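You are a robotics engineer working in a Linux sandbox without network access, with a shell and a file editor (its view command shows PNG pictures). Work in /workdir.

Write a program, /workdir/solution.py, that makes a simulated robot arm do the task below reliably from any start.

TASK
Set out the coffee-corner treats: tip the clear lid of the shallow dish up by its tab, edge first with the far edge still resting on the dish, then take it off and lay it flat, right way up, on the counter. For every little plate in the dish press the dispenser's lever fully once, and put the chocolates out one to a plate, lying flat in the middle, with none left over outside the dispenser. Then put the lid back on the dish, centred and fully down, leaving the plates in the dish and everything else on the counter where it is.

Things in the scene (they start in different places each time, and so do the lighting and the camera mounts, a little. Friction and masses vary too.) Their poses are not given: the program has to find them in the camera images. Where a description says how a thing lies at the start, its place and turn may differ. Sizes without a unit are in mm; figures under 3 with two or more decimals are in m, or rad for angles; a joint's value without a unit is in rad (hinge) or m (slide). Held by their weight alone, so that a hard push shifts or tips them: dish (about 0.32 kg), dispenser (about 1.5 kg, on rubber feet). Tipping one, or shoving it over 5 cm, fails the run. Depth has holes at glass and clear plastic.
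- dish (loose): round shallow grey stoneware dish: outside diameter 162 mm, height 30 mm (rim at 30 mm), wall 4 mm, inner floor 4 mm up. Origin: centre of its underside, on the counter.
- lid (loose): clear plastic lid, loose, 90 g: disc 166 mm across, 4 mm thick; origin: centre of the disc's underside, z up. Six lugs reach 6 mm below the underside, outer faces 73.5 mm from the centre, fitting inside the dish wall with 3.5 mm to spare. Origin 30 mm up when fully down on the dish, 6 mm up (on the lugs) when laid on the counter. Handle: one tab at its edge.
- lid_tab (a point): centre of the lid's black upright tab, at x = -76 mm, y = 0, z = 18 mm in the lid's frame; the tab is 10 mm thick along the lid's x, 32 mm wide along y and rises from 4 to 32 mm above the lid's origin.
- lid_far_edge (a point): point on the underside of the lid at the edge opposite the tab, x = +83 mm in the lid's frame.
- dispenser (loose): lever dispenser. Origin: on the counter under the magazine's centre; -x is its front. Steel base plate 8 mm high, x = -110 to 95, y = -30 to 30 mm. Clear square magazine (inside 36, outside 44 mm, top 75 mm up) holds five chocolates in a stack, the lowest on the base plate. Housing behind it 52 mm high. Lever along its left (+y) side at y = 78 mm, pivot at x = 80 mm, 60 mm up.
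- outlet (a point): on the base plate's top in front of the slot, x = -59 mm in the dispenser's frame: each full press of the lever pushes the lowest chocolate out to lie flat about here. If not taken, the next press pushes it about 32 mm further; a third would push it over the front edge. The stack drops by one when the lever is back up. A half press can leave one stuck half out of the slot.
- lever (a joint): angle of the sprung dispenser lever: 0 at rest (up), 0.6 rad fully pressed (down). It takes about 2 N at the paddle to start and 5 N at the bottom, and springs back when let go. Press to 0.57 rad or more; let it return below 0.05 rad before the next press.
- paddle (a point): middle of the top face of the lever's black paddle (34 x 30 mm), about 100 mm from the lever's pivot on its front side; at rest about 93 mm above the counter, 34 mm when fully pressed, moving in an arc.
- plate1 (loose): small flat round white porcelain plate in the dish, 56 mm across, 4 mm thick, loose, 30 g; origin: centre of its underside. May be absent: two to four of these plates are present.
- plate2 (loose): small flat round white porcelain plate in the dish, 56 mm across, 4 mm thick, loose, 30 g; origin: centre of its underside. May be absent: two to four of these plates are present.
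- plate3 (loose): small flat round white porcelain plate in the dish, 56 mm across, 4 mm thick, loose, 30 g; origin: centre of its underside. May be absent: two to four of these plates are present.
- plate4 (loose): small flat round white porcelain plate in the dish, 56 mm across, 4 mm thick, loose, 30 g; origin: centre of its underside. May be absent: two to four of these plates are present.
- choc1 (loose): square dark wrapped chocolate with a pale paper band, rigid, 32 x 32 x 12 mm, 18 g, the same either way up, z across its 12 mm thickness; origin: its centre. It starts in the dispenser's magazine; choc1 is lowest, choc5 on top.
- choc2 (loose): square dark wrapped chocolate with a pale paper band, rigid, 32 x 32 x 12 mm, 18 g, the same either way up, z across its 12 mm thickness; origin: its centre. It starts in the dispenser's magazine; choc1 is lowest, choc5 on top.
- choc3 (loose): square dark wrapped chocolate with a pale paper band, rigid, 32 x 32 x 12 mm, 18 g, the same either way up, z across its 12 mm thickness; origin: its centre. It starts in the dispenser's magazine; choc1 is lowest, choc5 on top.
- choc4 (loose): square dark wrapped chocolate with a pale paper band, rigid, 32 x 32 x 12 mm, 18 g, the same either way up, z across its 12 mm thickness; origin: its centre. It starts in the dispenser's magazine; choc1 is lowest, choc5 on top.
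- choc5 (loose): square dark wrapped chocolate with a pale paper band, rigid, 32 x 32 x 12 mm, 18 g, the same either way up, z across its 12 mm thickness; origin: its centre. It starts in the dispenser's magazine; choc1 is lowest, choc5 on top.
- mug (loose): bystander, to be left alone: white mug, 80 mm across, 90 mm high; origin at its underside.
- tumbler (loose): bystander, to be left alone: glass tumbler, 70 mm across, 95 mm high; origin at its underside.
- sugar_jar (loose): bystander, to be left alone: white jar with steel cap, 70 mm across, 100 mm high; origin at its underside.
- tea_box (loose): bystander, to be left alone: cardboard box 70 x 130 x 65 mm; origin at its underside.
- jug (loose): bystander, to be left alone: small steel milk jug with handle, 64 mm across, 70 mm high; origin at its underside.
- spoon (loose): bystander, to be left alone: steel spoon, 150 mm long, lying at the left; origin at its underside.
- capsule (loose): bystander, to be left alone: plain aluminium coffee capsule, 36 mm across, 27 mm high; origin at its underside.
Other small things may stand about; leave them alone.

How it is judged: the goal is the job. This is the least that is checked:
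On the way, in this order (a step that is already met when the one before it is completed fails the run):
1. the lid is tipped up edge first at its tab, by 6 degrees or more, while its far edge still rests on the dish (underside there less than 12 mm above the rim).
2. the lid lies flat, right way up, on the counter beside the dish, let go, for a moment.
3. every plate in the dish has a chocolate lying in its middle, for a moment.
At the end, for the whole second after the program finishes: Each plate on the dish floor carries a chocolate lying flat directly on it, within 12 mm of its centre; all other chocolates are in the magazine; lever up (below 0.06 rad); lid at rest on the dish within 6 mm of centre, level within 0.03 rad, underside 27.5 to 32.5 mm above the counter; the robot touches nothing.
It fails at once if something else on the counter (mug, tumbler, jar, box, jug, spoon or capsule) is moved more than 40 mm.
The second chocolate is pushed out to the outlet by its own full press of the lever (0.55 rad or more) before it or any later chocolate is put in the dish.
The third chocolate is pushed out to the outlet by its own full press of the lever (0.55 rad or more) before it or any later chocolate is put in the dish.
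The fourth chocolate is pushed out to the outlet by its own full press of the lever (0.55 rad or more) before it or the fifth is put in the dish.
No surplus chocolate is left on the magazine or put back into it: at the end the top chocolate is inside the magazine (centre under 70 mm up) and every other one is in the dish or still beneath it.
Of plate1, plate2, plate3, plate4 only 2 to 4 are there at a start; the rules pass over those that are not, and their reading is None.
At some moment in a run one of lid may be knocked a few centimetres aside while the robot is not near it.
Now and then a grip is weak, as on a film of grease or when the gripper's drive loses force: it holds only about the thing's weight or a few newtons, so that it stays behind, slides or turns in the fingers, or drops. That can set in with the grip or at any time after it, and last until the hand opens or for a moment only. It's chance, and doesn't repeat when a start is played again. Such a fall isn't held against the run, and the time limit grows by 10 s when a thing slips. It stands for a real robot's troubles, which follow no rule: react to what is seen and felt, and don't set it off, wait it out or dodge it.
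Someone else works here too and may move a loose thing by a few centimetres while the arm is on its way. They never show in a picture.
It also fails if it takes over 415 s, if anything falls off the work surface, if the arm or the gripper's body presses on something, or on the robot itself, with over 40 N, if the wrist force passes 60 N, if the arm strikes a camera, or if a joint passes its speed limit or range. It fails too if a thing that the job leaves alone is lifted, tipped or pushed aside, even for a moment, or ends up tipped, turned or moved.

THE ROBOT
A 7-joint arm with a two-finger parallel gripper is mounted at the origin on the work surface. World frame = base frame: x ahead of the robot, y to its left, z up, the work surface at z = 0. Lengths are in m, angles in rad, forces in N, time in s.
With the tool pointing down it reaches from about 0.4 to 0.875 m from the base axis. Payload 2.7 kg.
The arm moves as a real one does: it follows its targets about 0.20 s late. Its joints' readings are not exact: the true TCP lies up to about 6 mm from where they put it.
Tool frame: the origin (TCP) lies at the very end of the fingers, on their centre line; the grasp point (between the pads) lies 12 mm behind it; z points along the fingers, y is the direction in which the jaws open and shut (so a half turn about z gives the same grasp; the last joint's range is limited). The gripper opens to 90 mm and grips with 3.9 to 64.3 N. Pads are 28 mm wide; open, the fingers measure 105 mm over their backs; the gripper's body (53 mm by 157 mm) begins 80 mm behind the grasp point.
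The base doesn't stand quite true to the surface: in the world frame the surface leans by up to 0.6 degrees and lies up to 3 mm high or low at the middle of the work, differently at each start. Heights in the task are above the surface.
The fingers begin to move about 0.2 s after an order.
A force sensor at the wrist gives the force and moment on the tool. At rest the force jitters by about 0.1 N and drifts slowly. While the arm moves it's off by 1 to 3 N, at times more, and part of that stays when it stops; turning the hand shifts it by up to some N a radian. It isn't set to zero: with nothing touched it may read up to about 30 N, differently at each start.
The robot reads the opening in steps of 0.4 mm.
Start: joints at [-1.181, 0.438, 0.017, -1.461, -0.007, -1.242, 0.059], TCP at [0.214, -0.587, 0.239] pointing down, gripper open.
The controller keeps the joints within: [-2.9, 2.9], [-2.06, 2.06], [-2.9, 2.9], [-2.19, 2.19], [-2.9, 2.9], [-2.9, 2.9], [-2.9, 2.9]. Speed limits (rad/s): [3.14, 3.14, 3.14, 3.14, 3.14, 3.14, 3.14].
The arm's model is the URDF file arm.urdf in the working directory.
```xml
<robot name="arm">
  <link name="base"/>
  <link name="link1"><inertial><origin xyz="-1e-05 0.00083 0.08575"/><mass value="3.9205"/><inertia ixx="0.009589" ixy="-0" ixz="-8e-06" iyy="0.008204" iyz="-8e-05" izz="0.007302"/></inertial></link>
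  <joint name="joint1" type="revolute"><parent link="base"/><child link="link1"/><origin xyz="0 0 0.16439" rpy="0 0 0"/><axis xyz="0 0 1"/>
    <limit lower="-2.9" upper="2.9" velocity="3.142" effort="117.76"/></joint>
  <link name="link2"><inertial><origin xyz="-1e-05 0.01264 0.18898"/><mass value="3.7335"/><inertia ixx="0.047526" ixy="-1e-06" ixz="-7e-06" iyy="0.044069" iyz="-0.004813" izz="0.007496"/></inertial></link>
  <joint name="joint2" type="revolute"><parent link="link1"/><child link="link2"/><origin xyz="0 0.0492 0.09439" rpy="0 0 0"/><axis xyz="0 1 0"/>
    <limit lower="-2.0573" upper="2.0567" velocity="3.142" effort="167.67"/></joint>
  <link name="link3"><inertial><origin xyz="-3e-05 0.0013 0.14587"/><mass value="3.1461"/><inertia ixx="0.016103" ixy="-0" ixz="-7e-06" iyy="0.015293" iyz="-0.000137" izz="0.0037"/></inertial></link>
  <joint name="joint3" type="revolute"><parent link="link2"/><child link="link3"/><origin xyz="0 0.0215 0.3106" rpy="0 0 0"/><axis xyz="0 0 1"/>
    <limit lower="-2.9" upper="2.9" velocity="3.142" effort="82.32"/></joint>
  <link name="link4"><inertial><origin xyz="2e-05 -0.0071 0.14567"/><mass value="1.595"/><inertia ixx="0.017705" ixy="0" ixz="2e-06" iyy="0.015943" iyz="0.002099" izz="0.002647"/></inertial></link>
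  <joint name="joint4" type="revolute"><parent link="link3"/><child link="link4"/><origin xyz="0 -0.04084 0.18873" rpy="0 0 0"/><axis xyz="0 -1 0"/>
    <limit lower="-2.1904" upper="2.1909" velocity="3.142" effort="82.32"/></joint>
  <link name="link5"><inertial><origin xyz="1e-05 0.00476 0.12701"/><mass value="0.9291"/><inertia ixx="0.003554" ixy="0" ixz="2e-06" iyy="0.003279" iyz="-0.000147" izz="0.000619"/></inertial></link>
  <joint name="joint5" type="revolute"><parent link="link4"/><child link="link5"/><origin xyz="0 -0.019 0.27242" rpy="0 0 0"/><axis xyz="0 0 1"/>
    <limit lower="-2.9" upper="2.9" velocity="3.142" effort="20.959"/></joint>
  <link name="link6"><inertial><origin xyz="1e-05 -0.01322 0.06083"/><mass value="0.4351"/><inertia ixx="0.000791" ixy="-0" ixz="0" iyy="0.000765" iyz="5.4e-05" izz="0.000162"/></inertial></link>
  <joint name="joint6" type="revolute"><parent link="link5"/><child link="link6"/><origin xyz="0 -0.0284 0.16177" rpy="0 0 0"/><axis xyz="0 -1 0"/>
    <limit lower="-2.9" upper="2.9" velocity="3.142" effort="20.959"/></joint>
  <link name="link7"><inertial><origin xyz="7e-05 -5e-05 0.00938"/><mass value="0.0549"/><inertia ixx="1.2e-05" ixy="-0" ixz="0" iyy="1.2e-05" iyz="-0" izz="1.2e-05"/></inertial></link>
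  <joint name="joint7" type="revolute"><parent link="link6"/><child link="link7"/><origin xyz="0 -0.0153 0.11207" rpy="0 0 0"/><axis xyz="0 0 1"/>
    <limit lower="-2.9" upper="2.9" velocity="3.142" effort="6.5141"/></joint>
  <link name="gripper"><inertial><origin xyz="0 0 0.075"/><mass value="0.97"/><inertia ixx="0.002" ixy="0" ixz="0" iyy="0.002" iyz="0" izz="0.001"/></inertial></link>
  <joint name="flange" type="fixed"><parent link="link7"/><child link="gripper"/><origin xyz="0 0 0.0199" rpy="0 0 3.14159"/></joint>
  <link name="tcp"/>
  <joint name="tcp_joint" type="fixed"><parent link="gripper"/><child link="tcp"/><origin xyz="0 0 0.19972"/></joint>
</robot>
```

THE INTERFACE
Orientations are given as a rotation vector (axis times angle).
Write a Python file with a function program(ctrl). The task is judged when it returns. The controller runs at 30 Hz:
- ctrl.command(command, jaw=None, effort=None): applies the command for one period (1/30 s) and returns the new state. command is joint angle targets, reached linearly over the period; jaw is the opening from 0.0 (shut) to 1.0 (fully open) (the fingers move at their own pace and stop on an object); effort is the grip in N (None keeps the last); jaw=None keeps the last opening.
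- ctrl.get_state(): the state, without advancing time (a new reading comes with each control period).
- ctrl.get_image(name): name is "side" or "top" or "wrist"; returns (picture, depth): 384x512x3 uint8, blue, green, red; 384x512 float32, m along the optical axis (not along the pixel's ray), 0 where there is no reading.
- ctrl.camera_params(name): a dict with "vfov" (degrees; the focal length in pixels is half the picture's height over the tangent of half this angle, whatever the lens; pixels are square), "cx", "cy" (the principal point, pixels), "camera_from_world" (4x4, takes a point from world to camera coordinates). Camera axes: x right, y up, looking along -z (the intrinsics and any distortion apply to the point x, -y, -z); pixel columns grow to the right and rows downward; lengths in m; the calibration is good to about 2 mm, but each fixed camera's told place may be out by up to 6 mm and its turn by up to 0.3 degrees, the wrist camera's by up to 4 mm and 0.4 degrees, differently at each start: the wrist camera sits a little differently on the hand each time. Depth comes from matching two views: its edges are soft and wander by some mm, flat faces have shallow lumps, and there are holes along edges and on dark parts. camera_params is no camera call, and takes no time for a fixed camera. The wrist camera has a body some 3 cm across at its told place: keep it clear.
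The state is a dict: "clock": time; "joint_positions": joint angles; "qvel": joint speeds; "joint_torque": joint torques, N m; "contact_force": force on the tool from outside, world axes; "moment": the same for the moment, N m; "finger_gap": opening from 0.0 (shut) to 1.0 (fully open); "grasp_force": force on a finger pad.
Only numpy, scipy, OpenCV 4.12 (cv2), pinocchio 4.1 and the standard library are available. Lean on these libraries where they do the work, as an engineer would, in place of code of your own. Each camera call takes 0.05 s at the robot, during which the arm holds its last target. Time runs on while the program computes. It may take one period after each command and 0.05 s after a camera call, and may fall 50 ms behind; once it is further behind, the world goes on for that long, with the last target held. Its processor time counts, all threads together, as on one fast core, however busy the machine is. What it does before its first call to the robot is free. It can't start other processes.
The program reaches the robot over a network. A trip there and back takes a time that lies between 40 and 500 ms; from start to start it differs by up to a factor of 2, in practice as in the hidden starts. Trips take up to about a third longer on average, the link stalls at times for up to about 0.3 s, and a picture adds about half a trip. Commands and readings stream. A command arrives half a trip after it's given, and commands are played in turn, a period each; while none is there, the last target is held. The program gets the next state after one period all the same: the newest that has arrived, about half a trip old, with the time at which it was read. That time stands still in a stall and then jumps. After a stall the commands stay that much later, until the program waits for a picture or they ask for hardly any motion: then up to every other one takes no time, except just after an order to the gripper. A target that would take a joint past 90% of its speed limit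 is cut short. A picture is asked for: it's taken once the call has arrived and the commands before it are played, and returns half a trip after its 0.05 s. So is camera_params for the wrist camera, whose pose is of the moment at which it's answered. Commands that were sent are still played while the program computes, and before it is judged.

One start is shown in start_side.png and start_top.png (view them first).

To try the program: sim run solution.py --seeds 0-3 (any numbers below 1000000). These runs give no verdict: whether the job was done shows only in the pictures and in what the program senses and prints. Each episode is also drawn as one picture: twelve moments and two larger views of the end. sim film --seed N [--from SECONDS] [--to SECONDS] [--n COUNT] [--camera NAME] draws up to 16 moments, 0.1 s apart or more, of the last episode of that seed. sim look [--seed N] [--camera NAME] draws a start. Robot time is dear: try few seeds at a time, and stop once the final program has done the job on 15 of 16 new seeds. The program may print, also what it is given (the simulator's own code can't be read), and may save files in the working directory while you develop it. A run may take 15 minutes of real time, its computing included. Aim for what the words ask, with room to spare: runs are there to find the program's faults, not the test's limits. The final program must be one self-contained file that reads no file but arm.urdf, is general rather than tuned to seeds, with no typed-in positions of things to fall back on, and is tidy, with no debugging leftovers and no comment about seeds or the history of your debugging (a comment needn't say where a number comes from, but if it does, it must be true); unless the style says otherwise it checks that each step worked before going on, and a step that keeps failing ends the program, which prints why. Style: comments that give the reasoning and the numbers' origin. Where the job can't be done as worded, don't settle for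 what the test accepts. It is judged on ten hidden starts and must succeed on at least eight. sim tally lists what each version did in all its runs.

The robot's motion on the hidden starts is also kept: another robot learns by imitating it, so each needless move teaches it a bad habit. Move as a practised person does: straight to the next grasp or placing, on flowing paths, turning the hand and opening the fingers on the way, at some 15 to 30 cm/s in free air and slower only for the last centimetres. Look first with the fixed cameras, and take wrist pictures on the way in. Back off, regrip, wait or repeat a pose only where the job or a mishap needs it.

View /workdir/start_side.png

View /workdir/start_top.png

```bash
cd /workdir; ls -la; cat arm.urdf | head -80; sim --help; nproc; python3 -V; which sim
```

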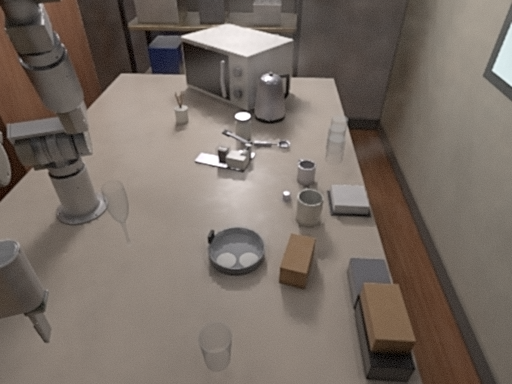

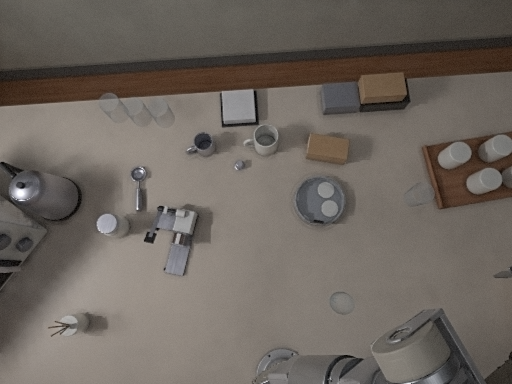

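```text
total 532
drwxr-xr-x  3 agent agent   4096 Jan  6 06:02 .
drwxr-xr-x 23 root  root    4096 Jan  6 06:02 ..
-rw-r--r--  1 agent agent   3460 Jan  1  1970 arm.urdf
drwxr-xr-x  2 agent agent   4096 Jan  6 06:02 pics
-rw-r--r--  1 agent agent 270057 Jan  1  1970 start_side.png
-rw-r--r--  1 agent agent 254985 Jan  1  1970 start_top.png
<robot name="arm">
  <link name="base"/>
  <link name="link1"><inertial><origin xyz="-1e-05 0.00083 0.08575"/><mass value="3.9205"/><inertia ixx="0.009589" ixy="-0" ixz="-8e-06" iyy="0.008204" iyz="-8e-05" izz="0.007302"/></inertial></link>
  <joint name="joint1" type="revolute"><parent link="base"/><child link="link1"/><origin xyz="0 0 0.16439" rpy="0 0 0"/><axis xyz="0 0 1"/>
    <limit lower="-2.9" upper="2.9" velocity="3.142" effort="117.76"/></joint>
  <link name="link2"><inertial><origin xyz="-1e-05 0.01264 0.18898"/><mass value="3.7335"/><inertia ixx="0.047526" ixy="-1e-06" ixz="-7e-06" iyy="0.044069" iyz="-0.004813" izz="0.007496"/></inertial></link>
  <joint name="joint2" type="revolute"><parent link="link1"/><child link="link2"/><origin xyz="0 0.0492 0.09439" rpy="0 0 0"/><axis xyz="0 1 0"/>
    <limit lower="-2.0573" upper="2.0567" velocity="3.142" effort="167.67"/></joint>
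  <link name="link3"><inertial><origin xyz="-3e-05 0.0013 0.14587"/><mass value="3.1461"/><inertia ixx="0.016103" ixy="-0" ixz="-7e-06" iyy="0.015293" iyz="-0.000137" izz="0.0037"/></inertial></link>
  <joint name="joint3" type="revolute"><parent link="link2"/><child link="link3"/><origin xyz="0 0.0215 0.3106" rpy="0 0 0"/><axis xyz="0 0 1"/>
    <limit lower="-2.9" upper="2.9" velocity="3.142" effort="82.32"/></joint>
  <link name="link4"><inertial><origin xyz="2e-05 -0.0071 0.14567"/><mass value="1.595"/><inertia ixx="0.017705" ixy="0" ixz="2e-06" iyy="0.015943" iyz="0.002099" izz="0.002647"/></inertial></link>
  <joint name="joint4" type="revolute"><parent link="link3"/><child link="link4"/><origin xyz="0 -0.04084 0.18873" rpy="0 0 0"/><axis xyz="0 -1 0"/>
    <limit lower="-2.1904" upper="2.1909" velocity="3.142" effort="82.32"/></joint>
  <link name="link5"><inertial><origin xyz="1e-05 0.00476 0.12701"/><mass value="0.9291"/><inertia ixx="0.003554" ixy="0" ixz="2e-06" iyy="0.003279" iyz="-0.000147" izz="0.000619"/></inertial></link>
  <joint name="joint5" type="revolute"><parent link="link4"/><child link="link5"/><origin xyz="0 -0.019 0.27242" rpy="0 0 0"/><axis xyz="0 0 1"/>
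    <limit lower="-2.9" upper="2.9" velocity="3.142" effort="20.959"/></joint>
  <link name="link6"><inertial><origin xyz="1e-05 -0.01322 0.06083"/><mass value="0.4351"/><inertia ixx="0.000791" ixy="-0" ixz="0" iyy="0.000765" iyz="5.4e-05" izz="0.000162"/></inertial></link>
  <joint name="joint6" type="revolute"><parent link="link5"/><child link="link6"/><origin xyz="0 -0.0284 0.16177" rpy="0 0 0"/><axis xyz="0 -1 0"/>
    <limit lower="-2.9" upper="2.9" velocity="3.142" effort="20.959"/></joint>
  <link name="link7"><inertial><origin xyz="7e-05 -5e-05 0.00938"/><mass value="0.0549"/><inertia ixx="1.2e-05" ixy="-0" ixz="0" iyy="1.2e-05" iyz="-0" izz="1.2e-05"/></inertial></link>
  <joint name="joint7" type="revolute"><parent link="link6"/><child link="link7"/><origin xyz="0 -0.0153 0.11207" rpy="0 0 0"/><axis xyz="0 0 1"/>
    <limit lower="-2.9" upper="2.9" velocity="3.142" effort="6.5141"/></joint>
  <link name="gripper"><inertial><origin xyz="0 0 0.075"/><mass value="0.97"/><inertia ixx="0.002" ixy="0" ixz="0" iyy="0.002" iyz="0" izz="0.001"/></inertial></link>
  <joint name="flange" type="fixed"><parent link="link7"/><child link="gripper"/><origin xyz="0 0 0.0199" rpy="0 0 3.14159"/></joint>
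  <link name="tcp"/>
  <joint name="tcp_joint" type="fixed"><parent link="gripper"/><child link="tcp"/><origin xyz="0 0 0.19972"/></joint>
</robot>usage: sim [-h] {run,look,film,tally} ...

positional arguments:
  {run,look,film,tally}

options:
  -h, --help            show this help message and exit
4
Python 3.13.15
/bin/sim
```

```bash
cd /workdir; sim run --help; sim look --help; sim film --help; sim tally --help; ls pics; python3 -c "import cv2, scipy, pinocchio, numpy; print(cv2.__version__, scipy.__version__, numpy.__version__)"; pip list 2>/dev/null
```

```bash
cd /workdir; python3 -c "
import cv2
a=cv2.imread('start_top.png');b=cv2.imread('start_side.png')
cv2.imwrite('/tmp/a.png',cv2.resize(a[110:300,110:370],None,fx=5,fy=5,interpolation=cv2.INTER_CUBIC))
cv2.imwrite('/tmp/b.png',cv2.resize(b[100:300,90:350],None,fx=5,fy=5,interpolation=cv2.INTER_CUBIC))
"
```

View /tmp/a.png

View /tmp/b.png

```text
usage: sim run [-h] [--seeds SEEDS] [--film] program

positional arguments:
  program

options:
  -h, --help     show this help message and exit
  --seeds SEEDS
  --film
usage: sim look [-h] [--seed SEED] [--camera CAMERA]

options:
  -h, --help       show this help message and exit
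  --seed SEED
  --camera CAMERA
usage: sim film [-h] [--seed SEED] [--from START] [--to STOP] [--n N]
                [--camera CAMERA]

options:
  -h, --help       show this help message and exit
  --seed SEED
  --from START
  --to STOP
  --n N
  --camera CAMERA
usage: sim tally [-h] [program]

positional arguments:
  program

options:
  -h, --help  show this help message and exit
4.12.0 1.16.1 2.3.5
```

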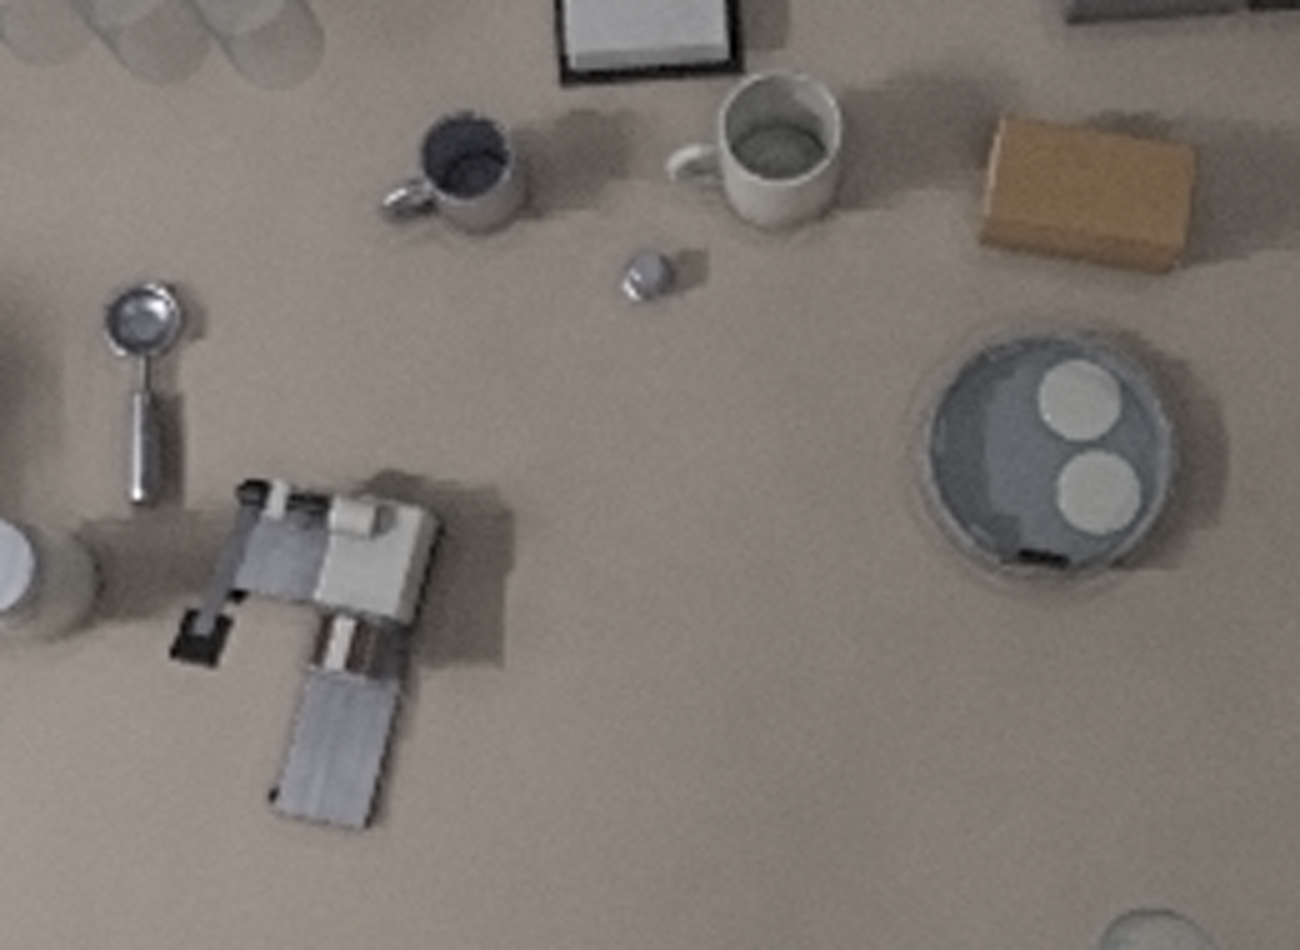

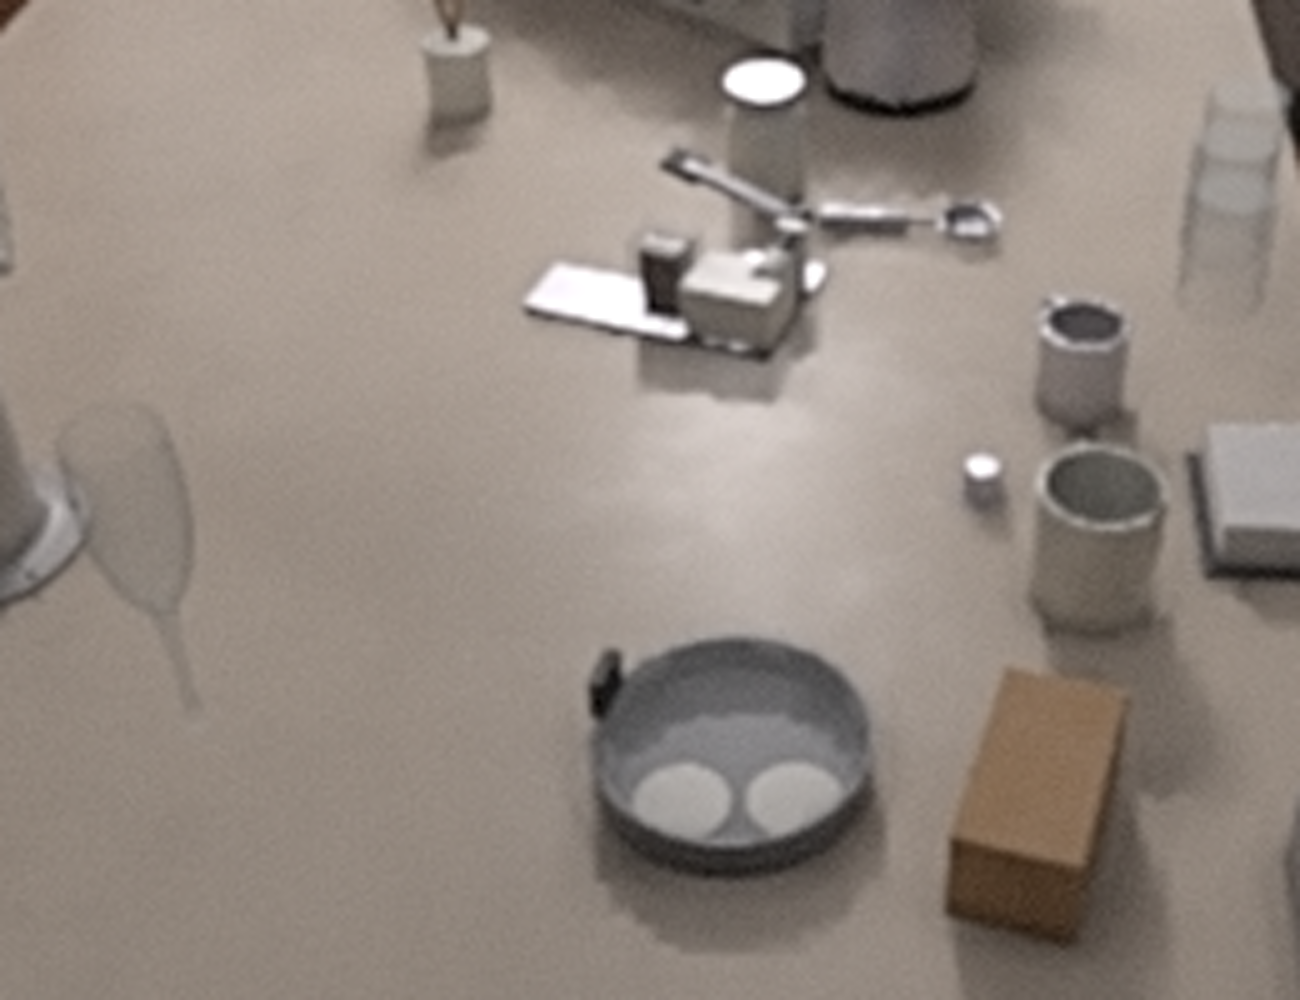

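```bash
cd /workdir; for s in 0 1 2 3 4 5; do sim look --seed $s --camera top; sim look --seed $s --camera side; done; sim look --seed 0 --camera wrist; sim look --seed 0; ls -la pics
```

```text
picture: /workdir/pics/look_1.png
picture: /workdir/pics/look_2.png
picture: /workdir/pics/look_3.png
picture: /workdir/pics/look_4.png
picture: /workdir/pics/look_5.png
picture: /workdir/pics/look_6.png
picture: /workdir/pics/look_7.png
picture: /workdir/pics/look_8.png
picture: /workdir/pics/look_9.png
picture: /workdir/pics/look_10.png
picture: /workdir/pics/look_11.png
picture: /workdir/pics/look_12.png
picture: /workdir/pics/look_13.png
picture: /workdir/pics/look_14.png
total 3640
drwxr-xr-x 2 agent agent   4096 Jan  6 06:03 .
drwxr-xr-x 3 agent agent   4096 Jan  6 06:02 ..
-rw-r--r-- 1 agent agent 250621 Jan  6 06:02 look_1.png
-rw-r--r-- 1 agent agent 267631 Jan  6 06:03 look_10.png
-rw-r--r-- 1 agent agent 258907 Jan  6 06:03 look_11.png
-rw-r--r-- 1 agent agent 270124 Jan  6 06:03 look_12.png
-rw-r--r-- 1 agent agent 254240 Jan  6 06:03 look_13.png
-rw-r--r-- 1 agent agent 275239 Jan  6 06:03 look_14.png
-rw-r--r-- 1 agent agent 275239 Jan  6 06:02 look_2.png
-rw-r--r-- 1 agent agent 258002 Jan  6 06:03 look_3.png
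-rw-r--r-- 1 agent agent 271140 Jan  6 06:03 look_4.png
-rw-r--r-- 1 agent agent 258879 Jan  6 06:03 look_5.png
-rw-r--r-- 1 agent agent 273830 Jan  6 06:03 look_6.png
-rw-r--r-- 1 agent agent 249093 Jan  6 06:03 look_7.png
-rw-r--r-- 1 agent agent 270381 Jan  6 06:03 look_8.png
-rw-r--r-- 1 agent agent 252080 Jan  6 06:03 look_9.png
```

```bash
cd /workdir; python3 -c "
import cv2,numpy as np
I=[cv2.imread(f'pics/look_{i}.png') for i in range(1,15)]
cv2.imwrite('/tmp/a.png',np.vstack([np.hstack(I[0:6:2]),np.hstack(I[6:12:2])]))
cv2.imwrite('/tmp/b.png',np.vstack([np.hstack(I[1:6:2]),np.hstack(I[7:12:2])]))
"
```

View /tmp/a.png

View /tmp/b.png

View /workdir/pics/look_13.png

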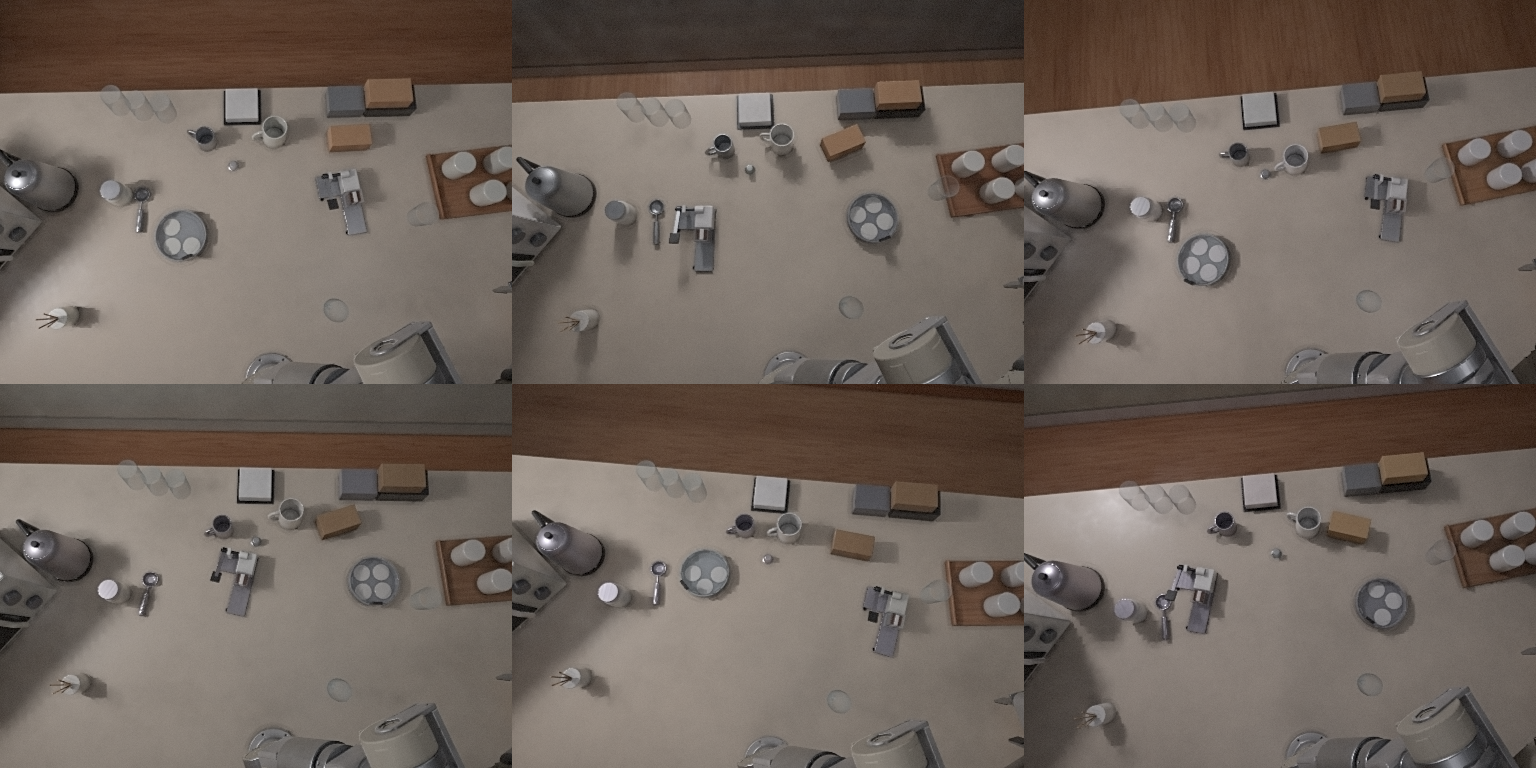

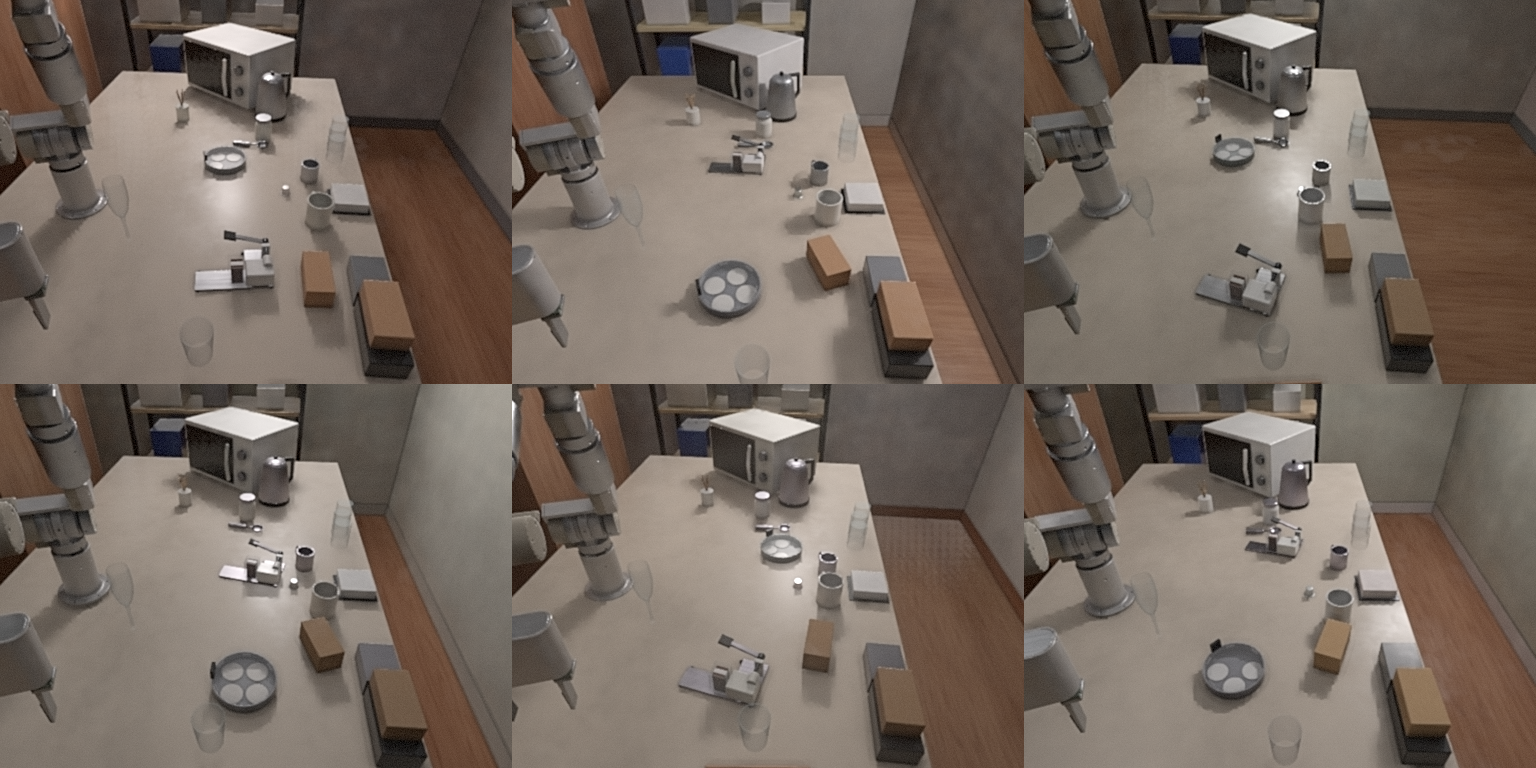

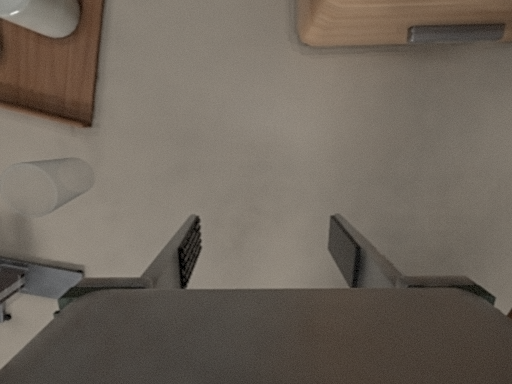

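```bash
mkdir -p /workdir/dev /workdir/data; cd /workdir; cat > dev/grab.py <<'E'
import numpy as np, pickle, time, os
def program(ctrl):
    d={}
    s=ctrl.get_state(); print(s)
    for n in ("top","side","wrist"):
        d[n]=(ctrl.get_image(n),ctrl.camera_params(n)); print(n,d[n][1],ctrl.get_state()["clock"])
    d["state"]=ctrl.get_state()
    q=np.array(s["joint_positions"])
    for i in range(10):
        s=ctrl.command(q); print(s["clock"],np.round(s["contact_force"],2))
    k=0
    while os.path.exists(f"data/start{k}.pkl"): k+=1
    pickle.dump(d,open(f"data/start{k}.pkl","wb")); print("saved",k, os.getcwd(), dir(ctrl))
E
time sim run dev/grab.py --seeds 0; ls data
```

```text
seed 0: ran (3.03 s)
  peaks (forces smoothed over 0.04 s; joint_speed as a share of its limit): {'wrist_N': 0.02, 'joint_speed': 0.0}
  printed:
    {'clock': 0.0, 'joint_positions': array([-1.18090506,  0.43924851,  0.01657499, -1.46225283, -0.00727479,
           -1.24182356,  0.05851628]), 'qvel': array([-0.00127067, -0.00041157, -0.0004771 , -0.00045186,  0.00046242,
            0.00169702,  0.00029896]), 'joint_torque': array([-9.06160066e-02, -3.64167793e+01, -1.02061745e+00,  1.14300125e+01,
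           -5.36896250e-01,  3.00214795e-03,  1.24376203e-02]), 'contact_force': array([  4.12586382,   7.97493264, -13.36088375]), 'moment': array([ 0.25959496, -0.01080662,  0.07233478]), 'grasp_force': 0.0, 'finger_gap': 1.0008928571428573}
    top {'vfov': 54.7545810223384, 'cx': 263.29842363634276, 'cy': 193.34734055613063, 'camera_from_world': array([[-0.02529879, -0.99964964, -0.00778269,  0.02779369],
           [ 0.97726821, -0.02637011,  0.21036034, -0.56423387],
           [-0.21049187, -0.00228391,  0.97759294, -1.10785035],
           [ 0.        ,  0.        ,  0.        ,  1.        ]])} 0.2583
    side {'vfov': 55.646617769287836, 'cx': 252.1813746305577, 'cy': 189.29842834413552, 'camera_from_world': array([[ 0.99751313,  0.07009082,  0.00740462, -0.56096936],
           [-0.0485038 ,  0.60644994,  0.79364088, -0.04977272],
           [ 0.05113641, -0.79202635,  0.60834145, -1.20569214],
           [ 0.        ,  0.        ,  0.        ,  1.        ]])} 0.6167
    wrist {'vfov': 70.25331946787108, 'cx': 254.10641755411828, 'cy': 188.52399093239106, 'camera_from_world': array([[-9.40018474e-01, -3.41123412e-01,  2.95198628e-04,
             7.07938667e-03],
           [ 3.29493944e-01, -9.08195024e-01, -2.58099862e-01,
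            -5.69679986e-01],
           [ 8.83120035e-02, -2.42521372e-01,  9.66118199e-01,
            -5.84677596e-01],
           [ 0.00000000e+00,  0.00000000e+00,  0.00000000e+00,
             1.00000000e+00]])} 1.1833
    1.2167 [  4.13   7.99 -13.4 ]
    1.25 [  4.11   7.98 -13.43]
    1.2833 [  4.18   7.94 -13.38]
    1.3083 [  4.13   8.01 -13.28]
    1.35 [  4.18   7.88 -13.34]
    1.3833 [  4.09   7.94 -13.37]
    1.4167 [  4.13   8.01 -13.35]
    1.45 [  4.11   7.98 -13.35]
    1.4833 [  4.08   7.97 -13.35]
    1.5167 [  4.1    7.98 -13.38]
    saved 0 /workdir ['PlanningError', '__class__', '__delattr__', '__dict__', '__dir__', '__doc__', '__eq__', '__format__', '__ge__', '__getattribute__', '__getstate__', '__gt__', '__hash__', '__init__', '__init_subclass__', '__le__', '__lt__', '__module__', '__ne__', '__new__', '__reduce__', '__reduce_ex__', '__repr__', '__setattr__', '__sizeof__', '__str__', '__subclasshook__', '__weakref__', 'camera_params', 'command', 'get_image', 'get_state']
seed 0 drawn, picture: /workdir/pics/film_1_0.png
1 run
start0.pkl

real	0m10.746s
user	0m0.047s
sys	0m0.009s
```

```bash
cd /workdir; cat > dev/common.py <<'E'
import numpy as np, cv2, pickle, pinocchio as pin
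np.set_printoptions(precision=4,suppress=True,linewidth=160)
def cloud(depth,p):
    f=192/np.tan(np.radians(p["vfov"])/2)
    v,u=np.mgrid[:384,:512]
    P=np.stack([(u-p["cx"])/f*depth,-(v-p["cy"])/f*depth,-depth],-1)
    T=np.linalg.inv(p["camera_from_world"])
    return P@T[:3,:3].T+T[:3,3]
def cmap(z,lo,hi,valid):
    c=cv2.applyColorMap((np.clip((z-lo)/(hi-lo),0,1)*255).astype(np.uint8),cv2.COLORMAP_TURBO); c[~valid]=0; return c
model=pin.buildModelFromUrdf("/workdir/arm.urdf"); data=model.createData(); TCP=model.getFrameId("tcp")
def fk(q):
    pin.framesForwardKinematics(model,data,np.array(q)); return data.oMf[TCP].homogeneous.copy()
E
python3 -c "
import sys; sys.path.insert(0,'dev')
from common import *
d=pickle.load(open('data/start0.pkl','rb'))
rows=[]
for n in ('top','side','wrist'):
    (im,dep),p=d[n]; P=cloud(dep,p)
    print(n,np.linalg.inv(p['camera_from_world']))
    rows.append(np.vstack([cmap(P[...,2],-0.01,0.1,dep>0),cmap(P[...,2],-0.01,0.01,dep>0)]))
cv2.imwrite('/tmp/a.png',np.hstack(rows))
T=fk(d['state']['joint_positions']);print(T); print(np.linalg.inv(T)@np.linalg.inv(d['wrist'][1]['camera_from_world']))
"
```

View /tmp/a.png

View /workdir/pics/film_1_0.png

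```text
top [[-0.0253  0.9773 -0.2105  0.3189]
 [-0.9996 -0.0264 -0.0023  0.0104]
 [-0.0078  0.2104  0.9776  1.2019]
 [ 0.      0.      0.      1.    ]]
side [[ 0.9975 -0.0485  0.0511  0.6188]
 [ 0.0701  0.6064 -0.792  -0.8854]
 [ 0.0074  0.7936  0.6083  0.7771]
 [ 0.      0.      0.      1.    ]]
wrist [[-0.94    0.3295  0.0883  0.246 ]
 [-0.3411 -0.9082 -0.2425 -0.6568]
 [ 0.0003 -0.2581  0.9661  0.4178]
 [ 0.      0.      0.      1.    ]]
[[ 0.3417 -0.9398 -0.0005  0.2135]
 [-0.9398 -0.3417  0.0016 -0.587 ]
 [-0.0016 -0.0001 -1.      0.2376]
 [ 0.      0.      0.      1.    ]]
[[-0.0006  0.9665  0.2565  0.0764]
 [ 1.      0.0007 -0.0002 -0.0067]
 [-0.0004  0.2565 -0.9665 -0.1803]
 [ 0.      0.      0.      1.    ]]
```

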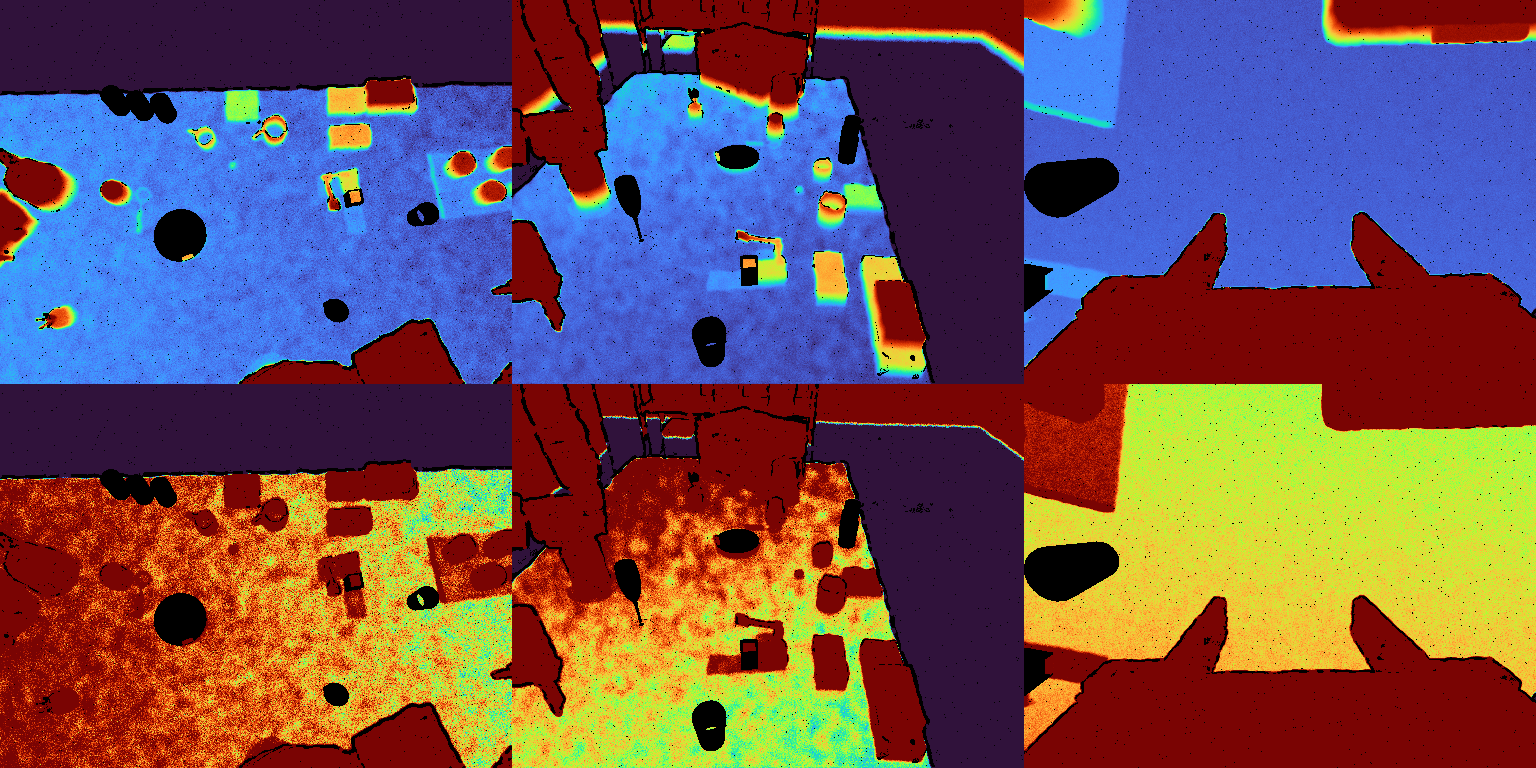

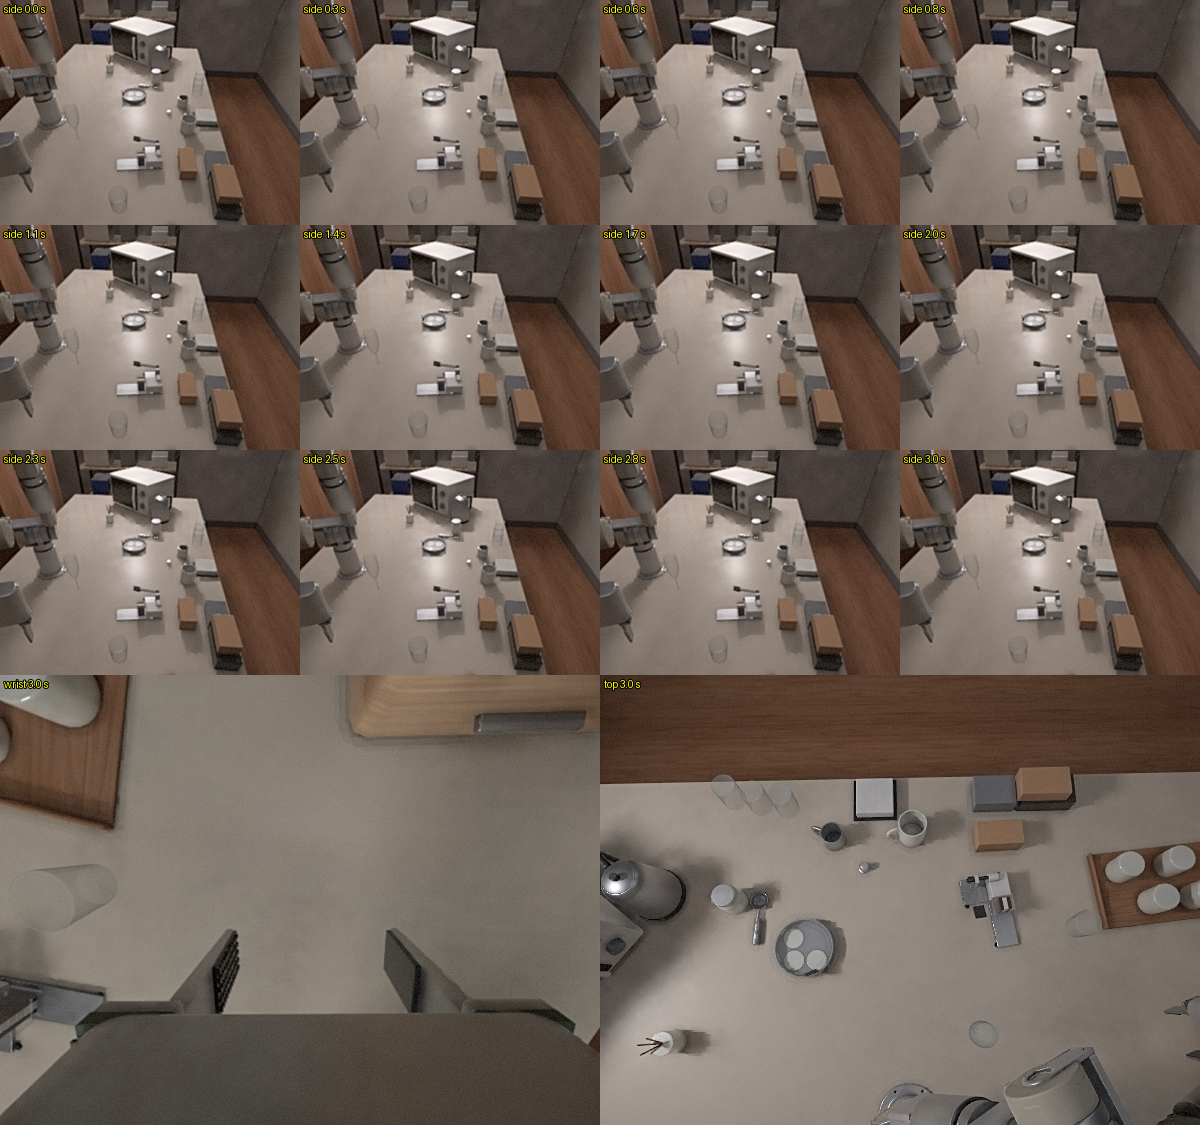

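```bash
cd /workdir; cat > dev/grab.py <<'E'
import numpy as np, pickle, hashlib
def program(ctrl):
    d={}
    for n in ("top","side","wrist"):
        d[n]=(ctrl.get_image(n),ctrl.camera_params(n))
    d["state"]=ctrl.get_state()
    k="%.5f"%d["top"][1]["vfov"]
    pickle.dump(d,open(f"data/start_{k}.pkl","wb")); print("saved",k,d["state"]["clock"])
E
time sim run dev/grab.py --seeds 1-11 | grep -E "saved|ran"; python3 -c "
import sys; sys.path.insert(0,'dev')
from common import *
d=pickle.load(open('data/start0.pkl','rb'))
(im,dep),p=d['top']; P=cloud(dep,p)
for u,v in ((180,265),(349,215),(345,180),(336,290),(420,230)): print(P[v,u])
"
```

```text
seed 1: ran (2.39 s)
    saved 54.75458 1.0083
seed 2: ran (2.42 s)
    saved 54.75458 1.0333
seed 3: ran (2.46 s)
    saved 54.75458 1.0667
seed 4: ran (2.54 s)
    saved 54.75458 1.15
seed 5: ran (2.77 s)
    saved 54.75458 1.35
seed 6: ran (2.53 s)
    saved 54.75458 1.1417
seed 7: ran (2.53 s)
    saved 54.75458 1.1333
seed 8: ran (2.41 s)
    saved 54.75458 1.025
seed 9: ran (2.7 s)
    saved 54.75458 1.2917
seed 10: ran (2.72 s)
    saved 54.75458 1.3
seed 11: ran (2.39 s)
    saved 54.75458 1.0083
[0.351  0.2828 0.0079]
[ 0.4964 -0.2629  0.0093]
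[ 0.6018 -0.2476  0.057 ]
[ 0.2619 -0.2059  0.0054]
[ 0.4426 -0.49    0.0018]

real	0m30.927s
user	0m0.044s
sys	0m0.036s
```

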